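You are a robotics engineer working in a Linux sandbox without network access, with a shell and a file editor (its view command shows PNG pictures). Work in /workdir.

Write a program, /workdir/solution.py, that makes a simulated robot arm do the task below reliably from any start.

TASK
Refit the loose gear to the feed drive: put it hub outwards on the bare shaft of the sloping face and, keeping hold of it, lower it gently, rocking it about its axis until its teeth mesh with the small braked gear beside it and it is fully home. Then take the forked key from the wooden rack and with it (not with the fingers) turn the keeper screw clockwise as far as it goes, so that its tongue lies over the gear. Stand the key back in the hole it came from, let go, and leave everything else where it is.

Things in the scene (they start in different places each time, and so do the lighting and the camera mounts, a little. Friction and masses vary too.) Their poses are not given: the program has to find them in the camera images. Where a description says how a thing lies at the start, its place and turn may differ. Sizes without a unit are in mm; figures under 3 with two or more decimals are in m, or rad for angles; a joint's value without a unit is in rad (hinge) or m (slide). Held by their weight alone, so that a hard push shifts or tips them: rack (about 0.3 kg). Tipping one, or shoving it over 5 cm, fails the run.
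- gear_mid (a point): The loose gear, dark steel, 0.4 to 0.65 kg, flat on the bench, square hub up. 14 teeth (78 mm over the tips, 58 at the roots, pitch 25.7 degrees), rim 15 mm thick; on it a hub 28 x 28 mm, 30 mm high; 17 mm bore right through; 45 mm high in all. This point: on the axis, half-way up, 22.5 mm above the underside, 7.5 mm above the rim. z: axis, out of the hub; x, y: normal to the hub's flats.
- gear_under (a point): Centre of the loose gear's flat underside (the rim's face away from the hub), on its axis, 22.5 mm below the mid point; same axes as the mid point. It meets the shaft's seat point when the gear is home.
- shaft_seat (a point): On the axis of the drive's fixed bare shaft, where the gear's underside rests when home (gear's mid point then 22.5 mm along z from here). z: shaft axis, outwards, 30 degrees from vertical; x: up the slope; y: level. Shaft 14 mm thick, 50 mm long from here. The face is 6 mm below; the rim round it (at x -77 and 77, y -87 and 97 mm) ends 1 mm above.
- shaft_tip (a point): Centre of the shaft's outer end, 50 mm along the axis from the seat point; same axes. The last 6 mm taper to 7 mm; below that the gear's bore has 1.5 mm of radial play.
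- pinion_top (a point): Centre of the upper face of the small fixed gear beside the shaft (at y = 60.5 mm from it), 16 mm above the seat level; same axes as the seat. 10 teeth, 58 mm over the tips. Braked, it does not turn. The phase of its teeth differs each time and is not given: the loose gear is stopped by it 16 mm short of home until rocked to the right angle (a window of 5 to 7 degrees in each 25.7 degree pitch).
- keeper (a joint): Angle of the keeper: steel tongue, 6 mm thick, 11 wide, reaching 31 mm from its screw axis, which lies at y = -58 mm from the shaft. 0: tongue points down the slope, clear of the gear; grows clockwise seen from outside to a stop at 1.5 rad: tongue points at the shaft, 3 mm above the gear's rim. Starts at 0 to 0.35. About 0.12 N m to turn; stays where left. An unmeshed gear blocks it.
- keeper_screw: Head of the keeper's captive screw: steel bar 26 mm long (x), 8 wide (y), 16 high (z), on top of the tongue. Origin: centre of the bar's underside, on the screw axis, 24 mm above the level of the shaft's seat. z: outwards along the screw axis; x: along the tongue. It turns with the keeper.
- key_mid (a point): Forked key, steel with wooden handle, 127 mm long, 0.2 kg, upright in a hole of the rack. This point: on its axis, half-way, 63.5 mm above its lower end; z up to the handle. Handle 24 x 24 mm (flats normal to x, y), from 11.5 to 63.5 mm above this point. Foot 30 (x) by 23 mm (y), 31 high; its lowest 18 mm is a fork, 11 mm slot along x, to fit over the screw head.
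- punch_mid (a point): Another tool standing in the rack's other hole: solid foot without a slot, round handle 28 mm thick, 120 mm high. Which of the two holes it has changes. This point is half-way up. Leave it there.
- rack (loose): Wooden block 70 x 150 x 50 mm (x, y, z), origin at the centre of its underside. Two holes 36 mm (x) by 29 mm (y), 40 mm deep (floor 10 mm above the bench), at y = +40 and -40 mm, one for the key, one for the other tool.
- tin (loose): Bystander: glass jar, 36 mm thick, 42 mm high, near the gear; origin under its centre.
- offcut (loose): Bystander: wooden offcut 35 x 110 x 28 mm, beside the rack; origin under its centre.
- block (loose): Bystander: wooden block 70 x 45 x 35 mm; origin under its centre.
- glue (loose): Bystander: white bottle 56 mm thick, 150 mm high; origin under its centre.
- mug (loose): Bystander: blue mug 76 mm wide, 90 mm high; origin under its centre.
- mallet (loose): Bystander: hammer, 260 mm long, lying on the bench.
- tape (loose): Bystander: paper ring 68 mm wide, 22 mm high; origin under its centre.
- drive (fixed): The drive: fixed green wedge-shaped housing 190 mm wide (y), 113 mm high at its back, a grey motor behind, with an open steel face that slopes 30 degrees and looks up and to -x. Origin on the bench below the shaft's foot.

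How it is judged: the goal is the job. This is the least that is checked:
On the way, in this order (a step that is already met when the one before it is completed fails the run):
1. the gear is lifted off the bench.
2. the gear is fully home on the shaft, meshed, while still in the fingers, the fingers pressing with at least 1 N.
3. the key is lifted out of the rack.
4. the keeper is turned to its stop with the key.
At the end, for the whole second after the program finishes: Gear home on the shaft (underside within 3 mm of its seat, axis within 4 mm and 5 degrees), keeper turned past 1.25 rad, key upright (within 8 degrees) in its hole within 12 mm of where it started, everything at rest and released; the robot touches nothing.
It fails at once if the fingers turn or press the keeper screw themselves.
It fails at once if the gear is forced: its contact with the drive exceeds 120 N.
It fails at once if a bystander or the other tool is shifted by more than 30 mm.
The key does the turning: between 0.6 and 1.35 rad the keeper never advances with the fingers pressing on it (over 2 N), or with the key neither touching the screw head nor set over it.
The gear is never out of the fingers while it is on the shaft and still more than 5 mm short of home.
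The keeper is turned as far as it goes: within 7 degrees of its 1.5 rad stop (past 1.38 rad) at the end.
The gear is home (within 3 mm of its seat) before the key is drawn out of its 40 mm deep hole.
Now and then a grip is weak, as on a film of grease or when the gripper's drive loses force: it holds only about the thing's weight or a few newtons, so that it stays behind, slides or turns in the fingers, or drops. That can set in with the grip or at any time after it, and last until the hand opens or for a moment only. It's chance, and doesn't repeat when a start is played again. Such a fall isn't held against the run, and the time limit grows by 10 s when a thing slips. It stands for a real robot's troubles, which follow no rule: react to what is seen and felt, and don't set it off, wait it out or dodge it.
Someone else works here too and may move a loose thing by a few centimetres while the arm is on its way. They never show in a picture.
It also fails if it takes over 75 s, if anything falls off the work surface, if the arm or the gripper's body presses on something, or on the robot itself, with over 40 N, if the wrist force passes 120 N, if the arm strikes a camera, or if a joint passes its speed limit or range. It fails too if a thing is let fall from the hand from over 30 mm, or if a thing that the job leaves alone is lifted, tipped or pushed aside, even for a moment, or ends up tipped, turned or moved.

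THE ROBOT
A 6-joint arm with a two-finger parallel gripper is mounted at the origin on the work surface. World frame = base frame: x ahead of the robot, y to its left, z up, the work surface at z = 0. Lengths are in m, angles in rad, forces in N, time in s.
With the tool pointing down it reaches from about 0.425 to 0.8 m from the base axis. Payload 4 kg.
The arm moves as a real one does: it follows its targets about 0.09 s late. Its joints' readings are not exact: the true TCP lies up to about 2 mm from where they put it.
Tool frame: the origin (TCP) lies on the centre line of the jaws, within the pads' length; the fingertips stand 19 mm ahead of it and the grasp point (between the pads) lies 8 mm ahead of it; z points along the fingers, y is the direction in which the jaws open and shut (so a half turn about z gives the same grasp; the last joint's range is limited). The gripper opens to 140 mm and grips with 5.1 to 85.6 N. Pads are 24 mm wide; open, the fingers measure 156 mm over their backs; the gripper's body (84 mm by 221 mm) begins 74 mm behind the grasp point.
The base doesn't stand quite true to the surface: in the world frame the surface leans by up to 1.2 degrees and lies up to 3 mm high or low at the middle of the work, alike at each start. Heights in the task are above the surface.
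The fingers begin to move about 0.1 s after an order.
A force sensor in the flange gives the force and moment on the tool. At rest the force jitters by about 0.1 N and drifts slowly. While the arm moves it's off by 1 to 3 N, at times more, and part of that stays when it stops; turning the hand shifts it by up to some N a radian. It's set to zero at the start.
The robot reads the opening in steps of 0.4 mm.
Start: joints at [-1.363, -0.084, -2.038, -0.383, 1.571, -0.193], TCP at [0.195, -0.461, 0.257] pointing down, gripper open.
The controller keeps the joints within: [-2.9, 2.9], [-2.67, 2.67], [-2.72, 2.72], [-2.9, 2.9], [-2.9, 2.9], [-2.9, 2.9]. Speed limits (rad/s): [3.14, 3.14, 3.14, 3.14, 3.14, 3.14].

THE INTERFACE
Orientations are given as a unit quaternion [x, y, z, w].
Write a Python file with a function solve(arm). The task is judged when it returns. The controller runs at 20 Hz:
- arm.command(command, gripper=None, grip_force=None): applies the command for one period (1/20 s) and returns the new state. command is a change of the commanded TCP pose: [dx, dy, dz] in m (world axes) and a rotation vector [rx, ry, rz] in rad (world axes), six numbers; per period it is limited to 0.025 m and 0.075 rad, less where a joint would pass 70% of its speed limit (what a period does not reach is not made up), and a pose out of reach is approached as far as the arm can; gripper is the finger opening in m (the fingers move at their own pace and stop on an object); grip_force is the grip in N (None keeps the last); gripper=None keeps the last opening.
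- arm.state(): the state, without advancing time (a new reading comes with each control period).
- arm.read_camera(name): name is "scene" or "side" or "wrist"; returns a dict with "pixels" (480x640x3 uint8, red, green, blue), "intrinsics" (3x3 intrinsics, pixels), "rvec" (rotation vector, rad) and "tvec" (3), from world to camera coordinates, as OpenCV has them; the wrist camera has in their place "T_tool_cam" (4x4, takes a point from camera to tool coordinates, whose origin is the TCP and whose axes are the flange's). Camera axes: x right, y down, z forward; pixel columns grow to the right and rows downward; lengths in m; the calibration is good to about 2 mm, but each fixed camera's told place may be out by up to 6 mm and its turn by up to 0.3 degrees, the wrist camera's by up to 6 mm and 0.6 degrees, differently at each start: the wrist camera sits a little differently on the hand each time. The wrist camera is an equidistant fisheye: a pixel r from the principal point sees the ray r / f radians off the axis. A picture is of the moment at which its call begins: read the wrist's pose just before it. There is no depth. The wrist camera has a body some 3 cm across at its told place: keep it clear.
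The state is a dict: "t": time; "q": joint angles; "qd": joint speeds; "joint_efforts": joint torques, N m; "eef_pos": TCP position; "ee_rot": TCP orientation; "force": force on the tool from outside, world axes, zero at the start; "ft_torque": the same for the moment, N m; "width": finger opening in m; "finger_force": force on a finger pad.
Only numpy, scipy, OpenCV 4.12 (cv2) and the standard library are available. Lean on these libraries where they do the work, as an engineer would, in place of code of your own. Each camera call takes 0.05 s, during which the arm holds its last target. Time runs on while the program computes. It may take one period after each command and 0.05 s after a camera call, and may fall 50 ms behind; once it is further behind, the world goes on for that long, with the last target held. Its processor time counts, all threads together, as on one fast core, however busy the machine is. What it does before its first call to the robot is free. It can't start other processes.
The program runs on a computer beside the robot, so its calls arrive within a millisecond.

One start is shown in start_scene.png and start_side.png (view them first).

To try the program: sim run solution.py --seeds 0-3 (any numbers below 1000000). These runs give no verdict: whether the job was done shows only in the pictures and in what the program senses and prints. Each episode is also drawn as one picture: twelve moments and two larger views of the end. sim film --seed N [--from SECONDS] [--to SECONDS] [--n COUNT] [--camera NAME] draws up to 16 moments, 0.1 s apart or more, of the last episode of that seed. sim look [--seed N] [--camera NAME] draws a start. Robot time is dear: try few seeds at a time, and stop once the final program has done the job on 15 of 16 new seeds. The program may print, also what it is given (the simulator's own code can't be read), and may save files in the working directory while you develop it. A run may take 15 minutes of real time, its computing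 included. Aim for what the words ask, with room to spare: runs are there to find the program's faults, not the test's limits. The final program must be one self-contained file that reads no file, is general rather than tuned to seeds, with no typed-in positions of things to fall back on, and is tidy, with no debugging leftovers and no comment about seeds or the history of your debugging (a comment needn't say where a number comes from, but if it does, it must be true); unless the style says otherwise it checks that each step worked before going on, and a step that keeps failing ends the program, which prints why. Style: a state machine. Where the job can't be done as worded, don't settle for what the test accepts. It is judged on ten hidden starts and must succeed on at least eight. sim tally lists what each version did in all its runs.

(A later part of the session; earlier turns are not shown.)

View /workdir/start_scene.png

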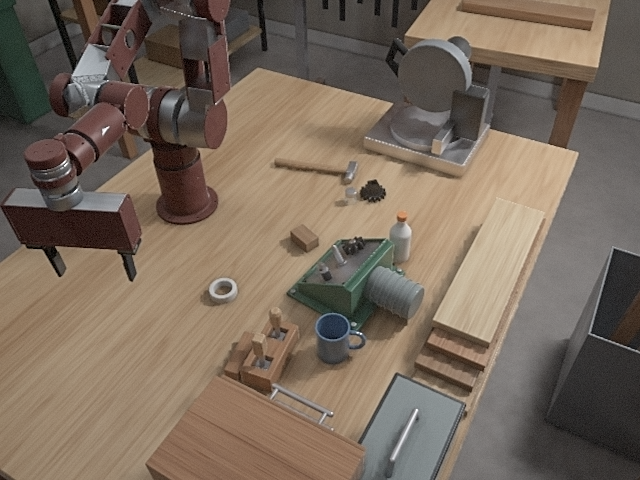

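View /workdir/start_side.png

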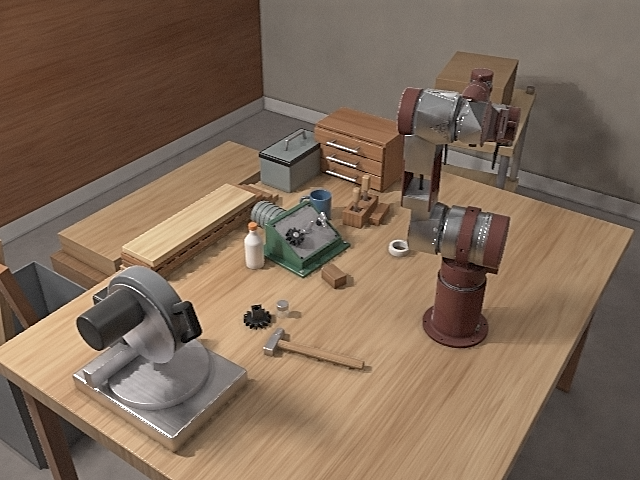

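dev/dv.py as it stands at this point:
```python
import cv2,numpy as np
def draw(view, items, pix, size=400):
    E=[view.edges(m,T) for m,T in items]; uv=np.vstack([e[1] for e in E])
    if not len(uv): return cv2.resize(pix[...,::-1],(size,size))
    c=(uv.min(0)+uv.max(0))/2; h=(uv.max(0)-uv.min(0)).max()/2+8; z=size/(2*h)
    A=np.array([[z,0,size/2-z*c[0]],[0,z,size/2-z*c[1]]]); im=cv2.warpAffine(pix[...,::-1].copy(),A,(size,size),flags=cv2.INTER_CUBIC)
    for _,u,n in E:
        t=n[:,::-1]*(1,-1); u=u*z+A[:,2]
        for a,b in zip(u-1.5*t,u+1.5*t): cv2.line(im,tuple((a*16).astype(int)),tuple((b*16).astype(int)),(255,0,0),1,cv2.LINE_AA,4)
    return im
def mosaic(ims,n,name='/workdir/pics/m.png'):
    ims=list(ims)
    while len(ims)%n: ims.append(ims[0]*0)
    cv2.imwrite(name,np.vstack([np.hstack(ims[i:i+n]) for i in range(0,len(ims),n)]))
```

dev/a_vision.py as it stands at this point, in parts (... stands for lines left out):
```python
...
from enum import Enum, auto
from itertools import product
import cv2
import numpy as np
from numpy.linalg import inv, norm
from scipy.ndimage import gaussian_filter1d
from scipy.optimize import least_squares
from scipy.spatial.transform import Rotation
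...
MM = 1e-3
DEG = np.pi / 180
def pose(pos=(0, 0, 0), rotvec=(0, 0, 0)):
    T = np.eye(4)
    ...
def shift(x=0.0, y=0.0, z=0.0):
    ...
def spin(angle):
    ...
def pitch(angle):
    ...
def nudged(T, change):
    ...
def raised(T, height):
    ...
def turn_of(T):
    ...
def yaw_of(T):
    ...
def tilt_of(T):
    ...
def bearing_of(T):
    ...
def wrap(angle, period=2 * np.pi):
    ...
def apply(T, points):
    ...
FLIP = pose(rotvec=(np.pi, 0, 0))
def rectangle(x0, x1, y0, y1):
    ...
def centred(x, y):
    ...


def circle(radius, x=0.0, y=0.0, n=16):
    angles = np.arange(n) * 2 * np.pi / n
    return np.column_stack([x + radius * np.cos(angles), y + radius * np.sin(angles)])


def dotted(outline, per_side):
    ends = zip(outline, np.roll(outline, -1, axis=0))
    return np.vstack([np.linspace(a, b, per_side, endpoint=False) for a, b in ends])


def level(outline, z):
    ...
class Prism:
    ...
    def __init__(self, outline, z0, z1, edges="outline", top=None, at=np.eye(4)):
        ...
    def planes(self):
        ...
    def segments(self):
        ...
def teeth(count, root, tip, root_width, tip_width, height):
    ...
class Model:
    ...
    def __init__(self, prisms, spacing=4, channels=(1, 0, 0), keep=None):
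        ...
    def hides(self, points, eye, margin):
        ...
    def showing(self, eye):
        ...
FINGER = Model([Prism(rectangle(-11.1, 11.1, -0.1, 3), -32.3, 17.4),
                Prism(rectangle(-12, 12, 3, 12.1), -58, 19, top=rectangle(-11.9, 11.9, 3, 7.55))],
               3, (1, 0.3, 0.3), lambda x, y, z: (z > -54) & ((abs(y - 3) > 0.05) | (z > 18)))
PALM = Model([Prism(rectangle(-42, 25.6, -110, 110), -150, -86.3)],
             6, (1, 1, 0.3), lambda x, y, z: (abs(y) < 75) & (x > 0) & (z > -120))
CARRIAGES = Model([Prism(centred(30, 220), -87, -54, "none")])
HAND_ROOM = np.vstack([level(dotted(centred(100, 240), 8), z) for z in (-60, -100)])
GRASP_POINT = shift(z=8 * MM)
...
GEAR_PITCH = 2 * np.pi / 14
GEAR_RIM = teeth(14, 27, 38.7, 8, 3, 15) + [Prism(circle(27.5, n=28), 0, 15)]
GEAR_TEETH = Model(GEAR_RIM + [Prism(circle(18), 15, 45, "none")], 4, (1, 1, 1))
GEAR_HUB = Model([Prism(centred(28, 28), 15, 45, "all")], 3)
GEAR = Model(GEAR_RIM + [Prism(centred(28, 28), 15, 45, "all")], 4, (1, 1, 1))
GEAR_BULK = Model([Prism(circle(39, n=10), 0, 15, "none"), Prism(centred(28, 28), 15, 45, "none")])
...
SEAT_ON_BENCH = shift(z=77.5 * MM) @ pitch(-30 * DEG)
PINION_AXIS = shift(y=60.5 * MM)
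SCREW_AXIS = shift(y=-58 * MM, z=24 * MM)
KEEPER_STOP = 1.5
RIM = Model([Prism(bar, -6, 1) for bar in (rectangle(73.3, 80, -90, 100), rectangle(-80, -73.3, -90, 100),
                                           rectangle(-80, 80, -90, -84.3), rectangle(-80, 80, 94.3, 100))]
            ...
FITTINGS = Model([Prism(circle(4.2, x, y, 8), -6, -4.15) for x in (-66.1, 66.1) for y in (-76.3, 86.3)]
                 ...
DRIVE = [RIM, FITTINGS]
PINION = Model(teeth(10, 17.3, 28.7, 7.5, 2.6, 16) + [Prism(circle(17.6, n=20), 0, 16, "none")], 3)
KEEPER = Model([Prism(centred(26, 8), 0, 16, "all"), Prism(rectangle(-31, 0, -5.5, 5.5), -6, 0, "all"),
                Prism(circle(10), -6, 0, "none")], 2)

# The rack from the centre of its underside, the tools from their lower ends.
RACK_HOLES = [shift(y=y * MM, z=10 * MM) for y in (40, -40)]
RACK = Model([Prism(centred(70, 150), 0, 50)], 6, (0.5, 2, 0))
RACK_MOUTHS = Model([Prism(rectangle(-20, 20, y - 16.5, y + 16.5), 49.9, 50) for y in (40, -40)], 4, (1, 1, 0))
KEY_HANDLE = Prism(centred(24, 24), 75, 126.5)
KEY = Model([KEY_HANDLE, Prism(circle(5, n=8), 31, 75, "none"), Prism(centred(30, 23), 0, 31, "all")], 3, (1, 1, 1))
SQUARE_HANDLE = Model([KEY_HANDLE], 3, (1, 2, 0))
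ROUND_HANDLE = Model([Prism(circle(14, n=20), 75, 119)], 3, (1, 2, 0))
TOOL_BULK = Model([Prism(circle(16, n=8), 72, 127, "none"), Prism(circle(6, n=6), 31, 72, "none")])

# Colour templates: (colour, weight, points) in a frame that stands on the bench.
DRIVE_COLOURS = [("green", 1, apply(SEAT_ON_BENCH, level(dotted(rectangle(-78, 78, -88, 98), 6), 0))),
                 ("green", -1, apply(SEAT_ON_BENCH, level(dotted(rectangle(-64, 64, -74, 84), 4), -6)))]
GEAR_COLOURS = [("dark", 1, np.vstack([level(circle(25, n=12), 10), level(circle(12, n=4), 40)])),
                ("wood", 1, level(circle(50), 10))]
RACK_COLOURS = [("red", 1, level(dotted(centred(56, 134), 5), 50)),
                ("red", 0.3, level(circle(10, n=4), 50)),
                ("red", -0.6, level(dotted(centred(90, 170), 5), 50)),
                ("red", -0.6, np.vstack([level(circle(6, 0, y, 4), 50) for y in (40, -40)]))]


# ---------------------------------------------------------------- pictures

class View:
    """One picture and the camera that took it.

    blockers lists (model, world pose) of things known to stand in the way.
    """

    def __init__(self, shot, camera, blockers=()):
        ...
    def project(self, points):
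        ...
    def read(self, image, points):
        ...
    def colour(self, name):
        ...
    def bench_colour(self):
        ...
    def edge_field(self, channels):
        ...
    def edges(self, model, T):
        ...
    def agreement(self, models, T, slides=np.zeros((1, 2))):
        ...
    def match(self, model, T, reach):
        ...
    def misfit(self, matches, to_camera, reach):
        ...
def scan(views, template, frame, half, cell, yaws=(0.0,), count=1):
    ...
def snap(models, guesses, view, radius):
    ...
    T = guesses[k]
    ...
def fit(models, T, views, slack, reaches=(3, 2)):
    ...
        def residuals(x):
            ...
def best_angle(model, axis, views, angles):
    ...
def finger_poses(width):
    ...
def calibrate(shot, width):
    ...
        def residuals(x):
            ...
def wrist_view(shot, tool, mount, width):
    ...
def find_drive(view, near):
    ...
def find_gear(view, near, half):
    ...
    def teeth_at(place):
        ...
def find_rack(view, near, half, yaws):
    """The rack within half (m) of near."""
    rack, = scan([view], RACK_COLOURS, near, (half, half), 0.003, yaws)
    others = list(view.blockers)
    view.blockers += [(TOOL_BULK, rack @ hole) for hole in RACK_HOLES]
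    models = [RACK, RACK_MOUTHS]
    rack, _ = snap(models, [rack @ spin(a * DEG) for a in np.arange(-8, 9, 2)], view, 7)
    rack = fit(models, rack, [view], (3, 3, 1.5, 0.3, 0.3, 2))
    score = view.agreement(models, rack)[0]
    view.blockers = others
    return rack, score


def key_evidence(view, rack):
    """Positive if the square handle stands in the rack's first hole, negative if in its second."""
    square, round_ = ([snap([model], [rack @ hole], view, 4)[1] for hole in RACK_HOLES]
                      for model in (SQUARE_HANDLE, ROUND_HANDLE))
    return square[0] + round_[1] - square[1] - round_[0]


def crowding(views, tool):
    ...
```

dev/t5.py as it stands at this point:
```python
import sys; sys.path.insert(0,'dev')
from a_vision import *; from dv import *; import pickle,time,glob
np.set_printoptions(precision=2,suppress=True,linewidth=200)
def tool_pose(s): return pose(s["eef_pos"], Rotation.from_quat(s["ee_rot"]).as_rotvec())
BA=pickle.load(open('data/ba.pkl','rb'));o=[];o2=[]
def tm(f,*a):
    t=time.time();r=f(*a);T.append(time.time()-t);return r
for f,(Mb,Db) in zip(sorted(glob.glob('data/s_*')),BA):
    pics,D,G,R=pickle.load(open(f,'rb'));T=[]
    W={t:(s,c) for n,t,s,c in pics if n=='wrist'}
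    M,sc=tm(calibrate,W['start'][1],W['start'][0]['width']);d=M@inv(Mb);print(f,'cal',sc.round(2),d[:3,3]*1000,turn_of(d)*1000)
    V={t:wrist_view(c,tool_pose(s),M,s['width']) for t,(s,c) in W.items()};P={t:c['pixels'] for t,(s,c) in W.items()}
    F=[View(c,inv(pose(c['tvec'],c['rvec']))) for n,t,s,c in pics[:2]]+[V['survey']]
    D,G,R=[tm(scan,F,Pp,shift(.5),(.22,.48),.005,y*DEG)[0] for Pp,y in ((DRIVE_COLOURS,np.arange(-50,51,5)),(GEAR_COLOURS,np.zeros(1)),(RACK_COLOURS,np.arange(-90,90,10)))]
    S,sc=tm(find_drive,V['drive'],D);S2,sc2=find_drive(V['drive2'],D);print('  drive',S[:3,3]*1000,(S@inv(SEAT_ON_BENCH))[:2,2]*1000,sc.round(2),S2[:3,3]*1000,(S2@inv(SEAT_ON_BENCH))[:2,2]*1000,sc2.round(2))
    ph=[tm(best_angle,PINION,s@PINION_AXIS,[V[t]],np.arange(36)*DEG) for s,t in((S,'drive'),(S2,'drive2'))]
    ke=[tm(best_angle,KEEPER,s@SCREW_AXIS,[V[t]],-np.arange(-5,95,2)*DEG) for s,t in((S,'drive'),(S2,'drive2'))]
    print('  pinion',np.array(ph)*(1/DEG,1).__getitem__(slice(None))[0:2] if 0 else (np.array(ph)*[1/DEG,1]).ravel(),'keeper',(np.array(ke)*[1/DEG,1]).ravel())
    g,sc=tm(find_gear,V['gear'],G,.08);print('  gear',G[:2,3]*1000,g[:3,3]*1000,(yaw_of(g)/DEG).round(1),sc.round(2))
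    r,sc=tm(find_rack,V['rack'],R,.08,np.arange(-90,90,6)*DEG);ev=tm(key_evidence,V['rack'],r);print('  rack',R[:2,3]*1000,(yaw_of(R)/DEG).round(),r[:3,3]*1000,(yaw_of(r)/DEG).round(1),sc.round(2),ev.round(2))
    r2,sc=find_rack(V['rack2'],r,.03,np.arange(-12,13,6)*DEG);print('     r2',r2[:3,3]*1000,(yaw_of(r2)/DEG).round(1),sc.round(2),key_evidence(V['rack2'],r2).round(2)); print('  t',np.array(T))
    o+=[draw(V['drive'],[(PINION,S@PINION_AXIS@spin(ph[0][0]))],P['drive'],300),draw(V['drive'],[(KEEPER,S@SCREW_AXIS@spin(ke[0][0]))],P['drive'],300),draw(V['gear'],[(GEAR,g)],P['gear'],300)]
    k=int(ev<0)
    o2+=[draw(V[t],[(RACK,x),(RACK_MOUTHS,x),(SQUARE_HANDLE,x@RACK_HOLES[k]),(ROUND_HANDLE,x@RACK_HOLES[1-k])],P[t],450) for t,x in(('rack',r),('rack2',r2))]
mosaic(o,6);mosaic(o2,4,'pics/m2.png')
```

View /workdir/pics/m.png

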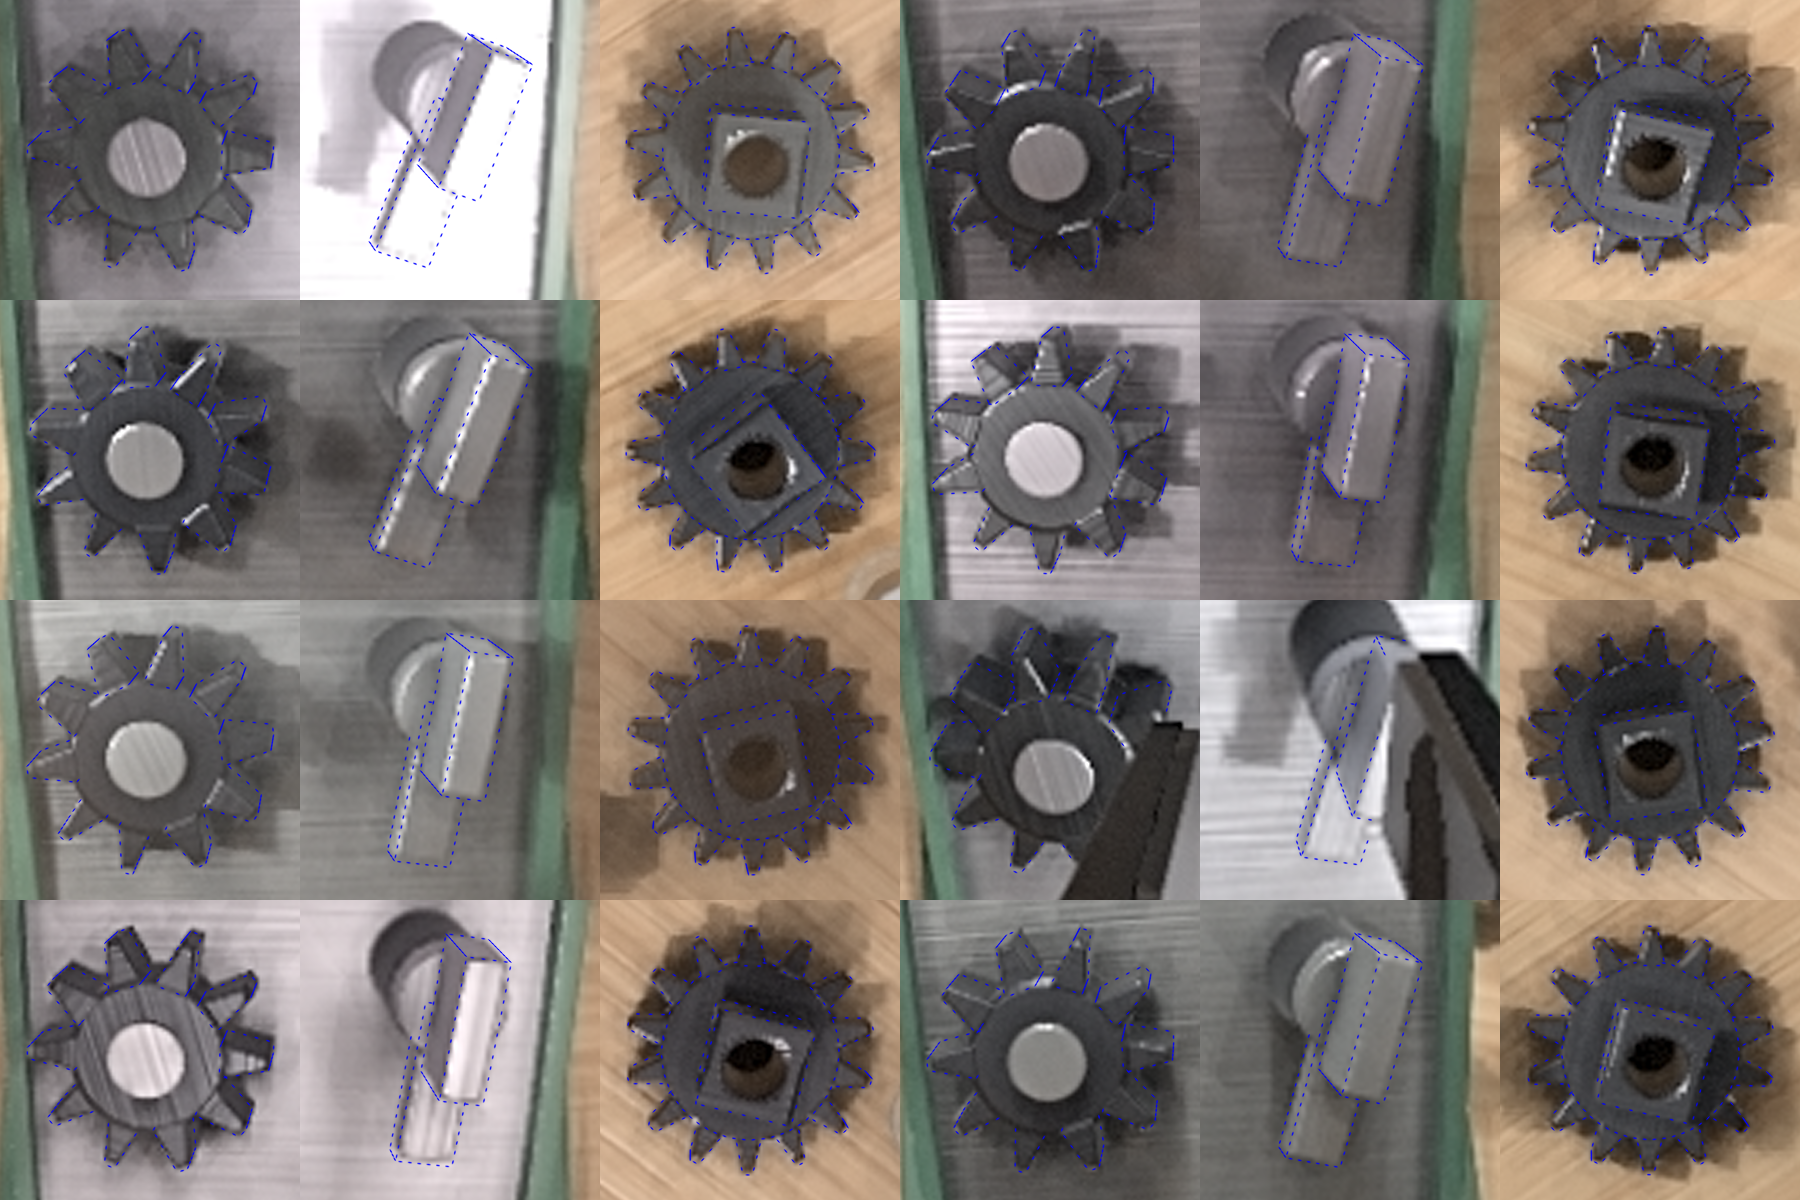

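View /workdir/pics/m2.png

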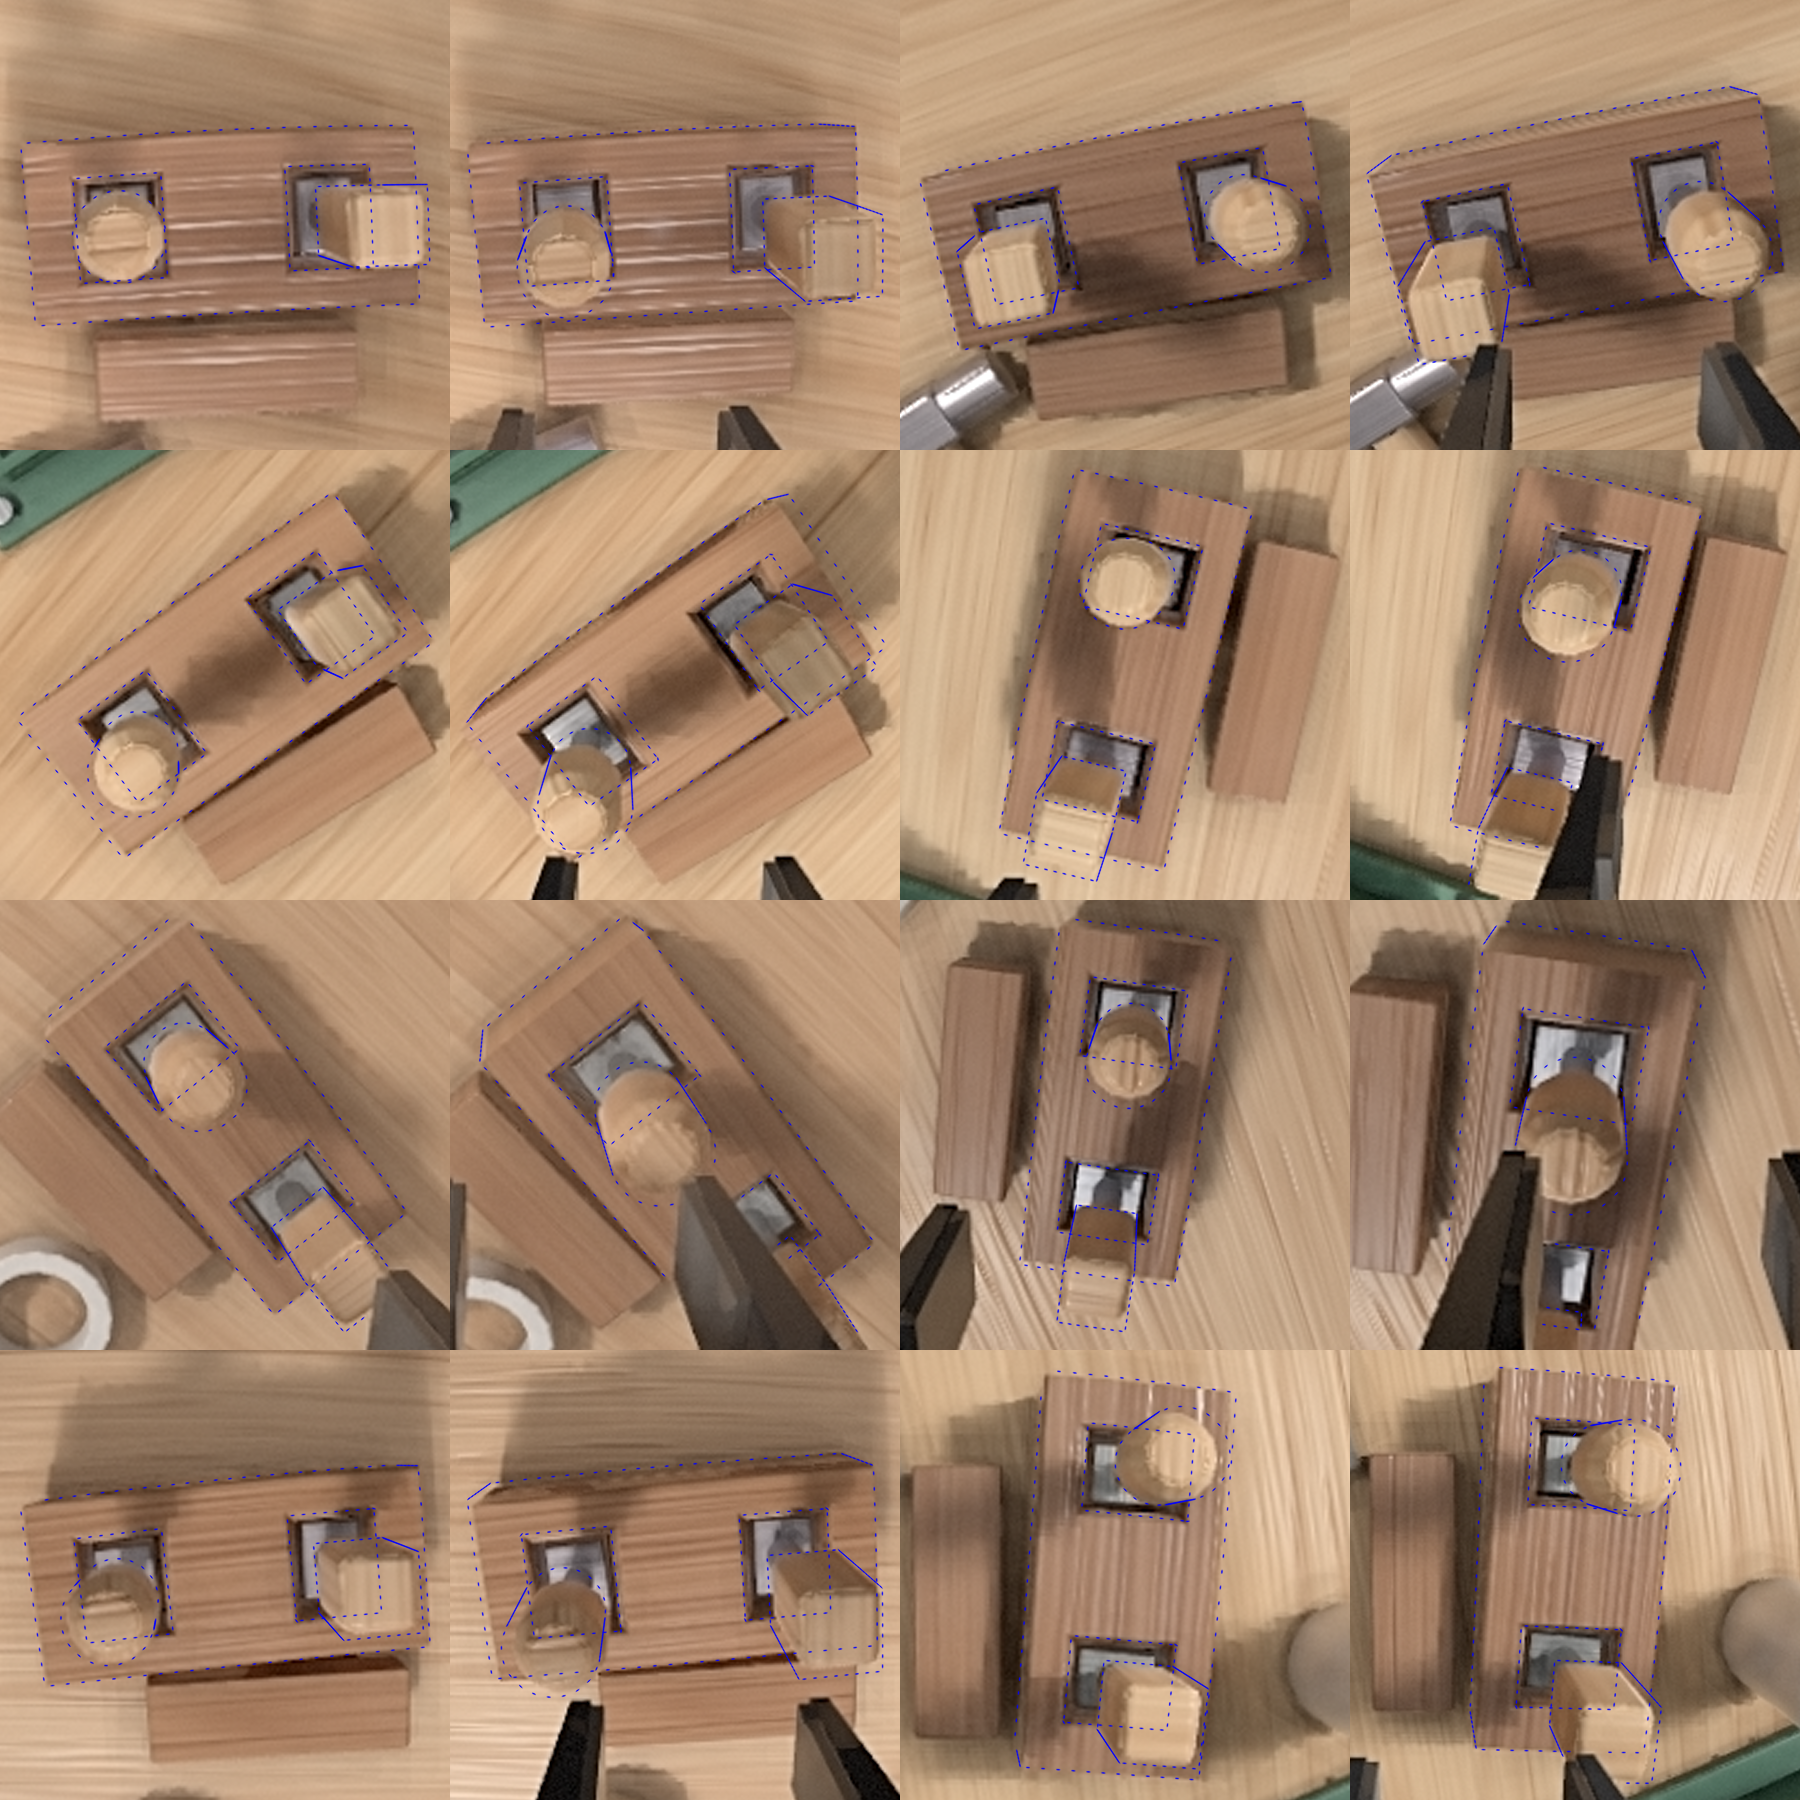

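```bash
cd /workdir; cat > dev/t6.py <<'E'
import sys; sys.path.insert(0,'dev')
from a_vision import *; from dv import *; import pickle,time,glob
def tool_pose(s): return pose(s["eef_pos"], Rotation.from_quat(s["ee_rot"]).as_rotvec())
o=[]
for f,R in (('s_1191',(543.6,183,-1.7,-8.6)),('s_3080',(484.1,-206.6,-.2,-3.5)),('s_3608',(358.6,-347.6,0,-28.2))):
    pics=pickle.load(open('data/%s.pkl'%f,'rb'))[0];W={t:(s,c) for n,t,s,c in pics if n=='wrist'}
    M,sc=calibrate(W['start'][1],W['start'][0]['width']);r=shift(*np.array(R[:3])*MM)@spin(R[3]*DEG)
    for t in ('drive','survey','rack'):
        s,c=W[t];v=wrist_view(c,tool_pose(s),M,s['width'])
        if t=='rack':
          for h in RACK_HOLES:
            Mo=Model([Prism(centred(24,24),75,127,'all'),Prism(centred(30,23),30.9,31,'all')],3); o.append(draw(v,[(Mo,r@h)],c['pixels'],450))
        else: o.append(draw(v,[(Model([Prism(centred(24,24),75,127,'all')],8),r@h) for h in RACK_HOLES]+[(RACK,r)],c['pixels'],450))
mosaic(o,4)
E
python3 dev/t6.py
```

View /workdir/pics/m.png

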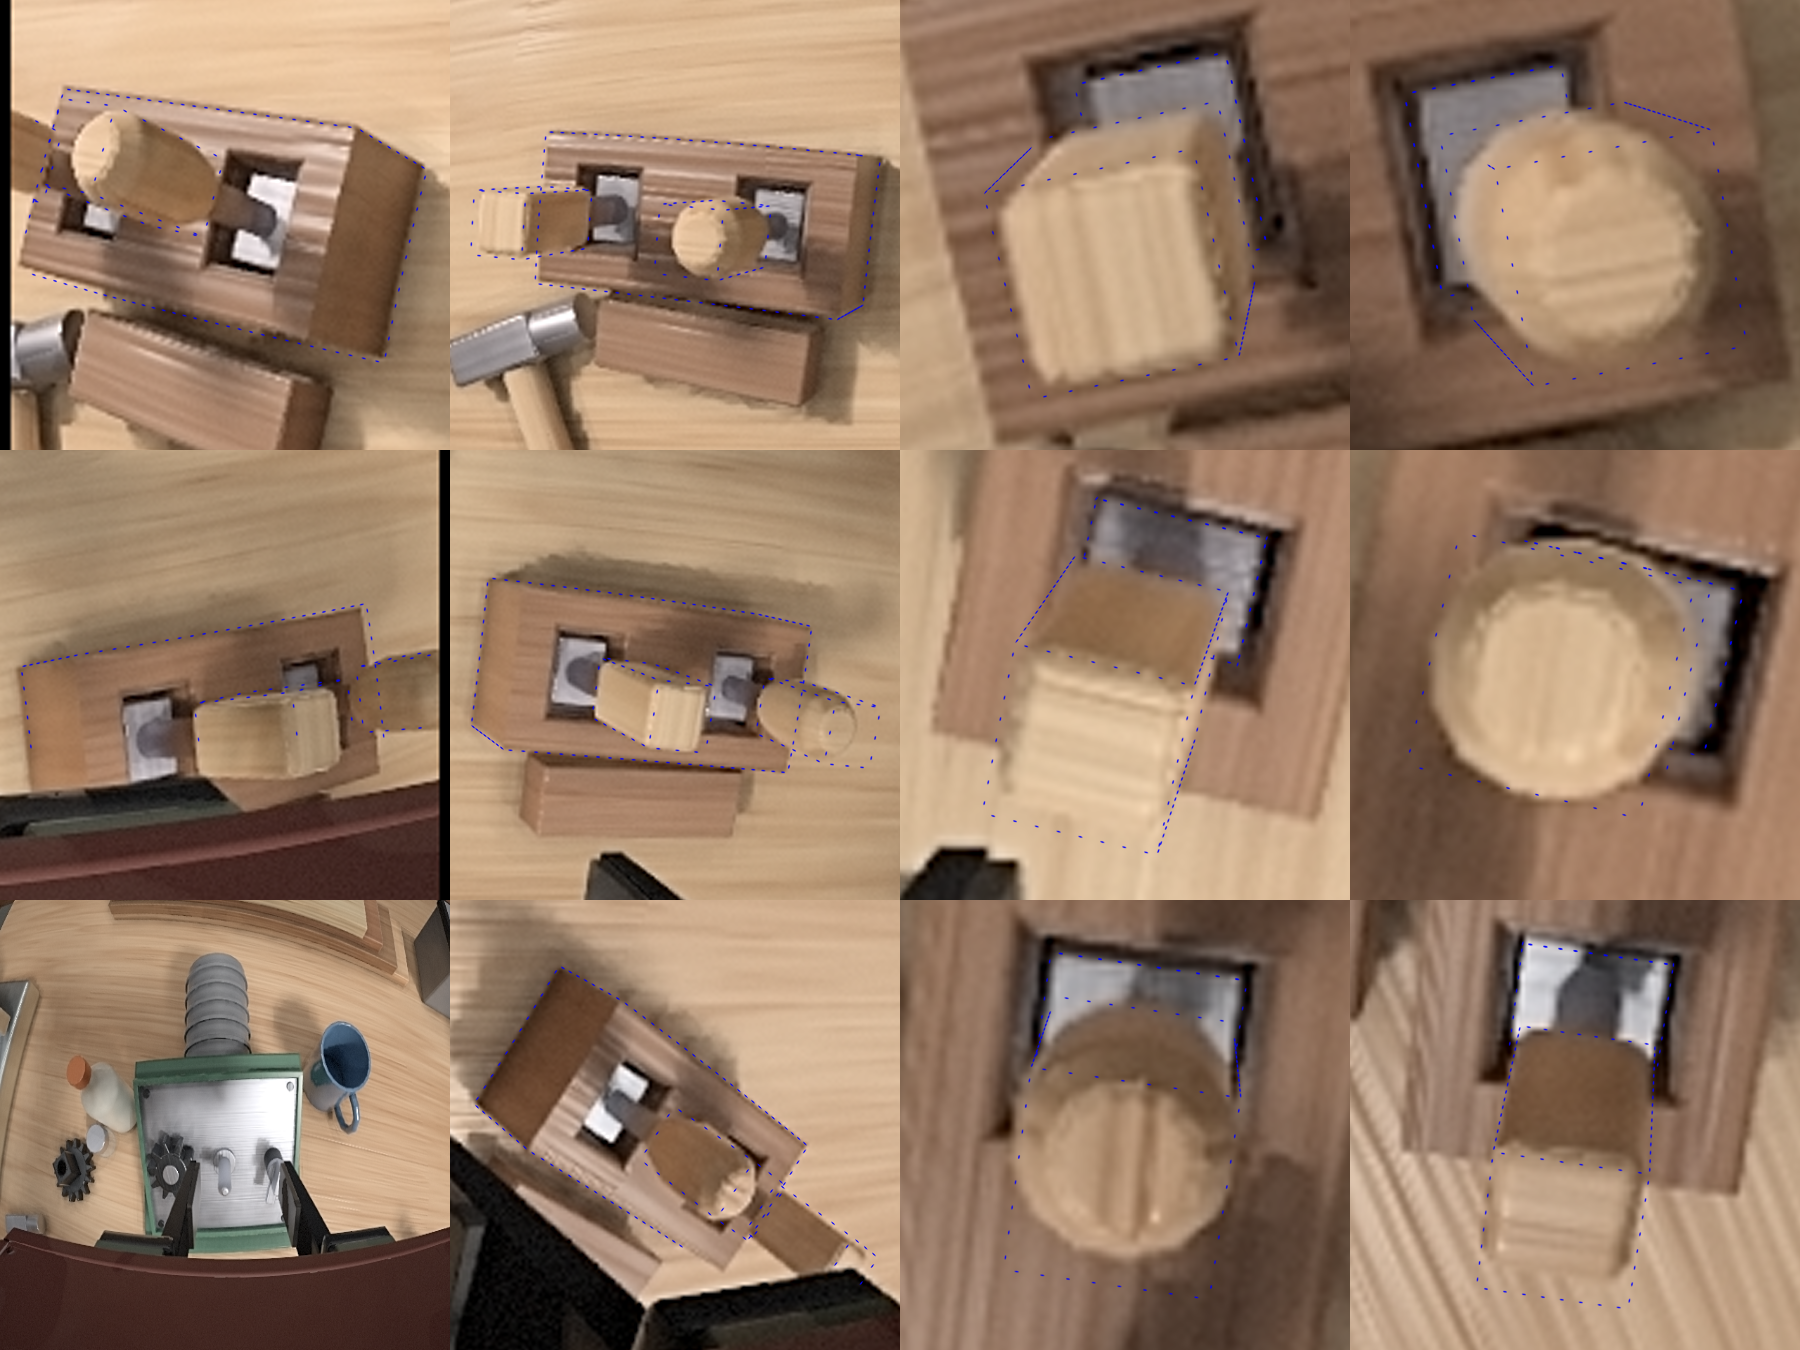

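```bash
cd /workdir; python3 - <<'E'
s=open('dev/a_vision.py').read()
a=s.index("KEY_HANDLE = ");b=s.index("# Colour templates")
s=s[:a]+'''RACK_WALLS = Model([Prism(wall, 0, 48.5, "none") for wall in (
    rectangle(18.5, 35, -75, 75), rectangle(-35, -18.5, -75, 75),
    rectangle(-35, 35, 55, 75), rectangle(-35, 35, -25, 25), rectangle(-35, 35, -75, -55))])
KEY_HANDLE = Prism(bevelled(12, 1.8), 76, 125.3)
KEY = Model([KEY_HANDLE, Prism(circle(6, n=8), 31, 76), Prism(centred(30, 23), 0, 31, "all")], 3, (1, 1, 1))
SQUARE_HANDLE = Model([KEY_HANDLE], 3, (1, 2, 0))
ROUND_HANDLE = Model([Prism(circle(10.5), 70, 86, top=circle(14)), Prism(circle(14), 86, 106),
                      Prism(circle(14), 106, 118, top=circle(11.3))], 3, (1, 2, 0))
TOOL_BULK = Model([Prism(circle(16, n=8), 72, 127, "none"), Prism(circle(6, n=6), 31, 72, "none")])

'''+s[b:]
s=s.replace('''def dotted(''','''def bevelled(half, cut):
    """A square with its corners cut off."""
    a, b = half, half - cut
    return np.array([(a, -b), (a, b), (b, a), (-b, a), (-a, b), (-a, -b), (-b, -a), (b, -a)])


def dotted(''')
s=s.replace('''

# ---------------------------------------------------------------- pictures''','''RACK_FINE_COLOURS = [("red", 1, level(dotted(centred(65, 145), 10), 50)),
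                     ("red", -1, level(dotted(centred(75, 155), 10), 50)),
                     ("red", 0.5, np.vstack([level(dotted(centred(43, 36), 4) + (0, y), 50) for y in (40, -40)])),
                     ("red", -0.5, np.vstack([level(dotted(centred(26, 19), 4) + (0, y), 40) for y in (40, -40)]))]


# ---------------------------------------------------------------- pictures''',1)
a=s.index("    others = list(view.blockers)");b=s.index("    score = view.agreement(models, rack)")
s=s[:a]+'''    rack, = scan([view], RACK_FINE_COLOURS, rack, (0.012, 0.012), 0.001, np.arange(-9, 10) * DEG)
    others = list(view.blockers)
    view.blockers += [(TOOL_BULK, rack @ hole) for hole in RACK_HOLES]
    models = [RACK, RACK_MOUTHS]
    view.r0=rack
    rack, _ = snap(models, [rack @ spin(a * DEG) for a in (-1, 0, 1)], view, 2)
    rack = fit(models, rack, [view], (1.5, 1.5, 1, 0.3, 0.3, 1), (2, 2))
'''+s[b:]
s=s.replace("snap([model], [rack @ hole], view, 4)","snap([model], [rack @ hole], view, 3)")
open('dev/a_vision.py','w').write(s)
s=open('dev/t5.py').read()
s=s.replace("print('  t',np.array(T))","print('   scan',[(V[t].r0[:2,3]*1000,(yaw_of(V[t].r0)/DEG).round(1)) for t in('rack','rack2')],'survey ev',key_evidence(V['survey'],r).round(2),T[-2])")
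s=s.replace("(RACK_MOUTHS,x),","")
open('dev/t5.py','w').write(s)
E
export OMP_NUM_THREADS=1; python3 dev/t5.py | grep -E "rack|r2|scan"
```

View /workdir/pics/m2.png

```text
  rack [380. 370.] 0.0 [399.86 359.5   -0.36] 13.7 0.58 -0.33
     r2 [398.53 359.55  -1.06] 13.9 0.5 -0.24
   scan [(array([401.31, 360.05]), np.float64(14.0)), (array([401.02, 360.23]), np.float64(13.7))] survey ev -0.28 0.12967491149902344
  rack [545. 175.] -10.0 [543.43 182.64  -0.94] -8.6 0.63 0.41
     r2 [543.94 183.37  -1.12] -8.5 0.54 0.36
   scan [(array([543.47, 182.39]), np.float64(-9.0)), (array([545.56, 183.33]), np.float64(-8.6))] survey ev 0.25 0.08819365501403809
  rack [435. 210.] -10.0 [422.14 213.38   0.21] -13.8 0.62 -0.34
     r2 [422.19 214.09  -0.16] -13.8 0.6 -0.35
   scan [(array([422.29, 212.67]), np.float64(-13.0)), (array([423.11, 213.14]), np.float64(-13.8))] survey ev -0.39 0.08630561828613281
  rack [ 445. -235.] 80.0 [ 483.92 -206.41    0.04] -3.4 0.65 0.28
     r2 [ 484.5  -204.79   -0.2 ] -3.7 0.63 0.53
   scan [(array([ 484.39, -207.42]), np.float64(-2.0)), (array([ 484.86, -207.46]), np.float64(-3.4))] survey ev 0.25 0.07909417152404785
  rack [ 405. -260.] -70.0 [ 449.89 -251.22   -0.34] -10.4 0.56 -0.18
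     r2 [ 450.05 -251.44   -0.65] -10.3 0.5 -0.36
   scan [(array([ 451.1 , -251.77]), np.float64(-10.0)), (array([ 451.05, -250.42]), np.float64(-10.4))] survey ev -0.35 0.09959769248962402
  rack [ 380. -355.] 0.0 [ 359.17 -346.4     0.44] -28.2 0.55 -0.21
     r2 [ 359.92 -344.76    0.84] -28.3 0.43 -0.17
   scan [(array([ 361.54, -344.  ]), np.float64(-30.0)), (array([ 362.42, -342.47]), np.float64(-28.2))] survey ev -0.25 0.09268450736999512
  rack [ 455. -315.] 0.0 [ 451.82 -316.73   -0.68] 5.9 0.62 -0.45
     r2 [ 453.69 -315.98   -0.4 ] 4.3 0.44 -0.18
   scan [(array([ 452.68, -317.91]), np.float64(6.0)), (array([ 456.89, -317.21]), np.float64(5.9))] survey ev -0.21 0.08725738525390625
  rack [510. 195.] -10.0 [500.27 202.54  -0.56] -14.1 0.49 -0.52
     r2 [499.43 202.74  -1.43] -12.6 0.5 -0.33
   scan [(array([499.25, 202.71]), np.float64(-13.0)), (array([498.29, 202.82]), np.float64(-13.1))] survey ev -0.31 0.08731698989868164
```

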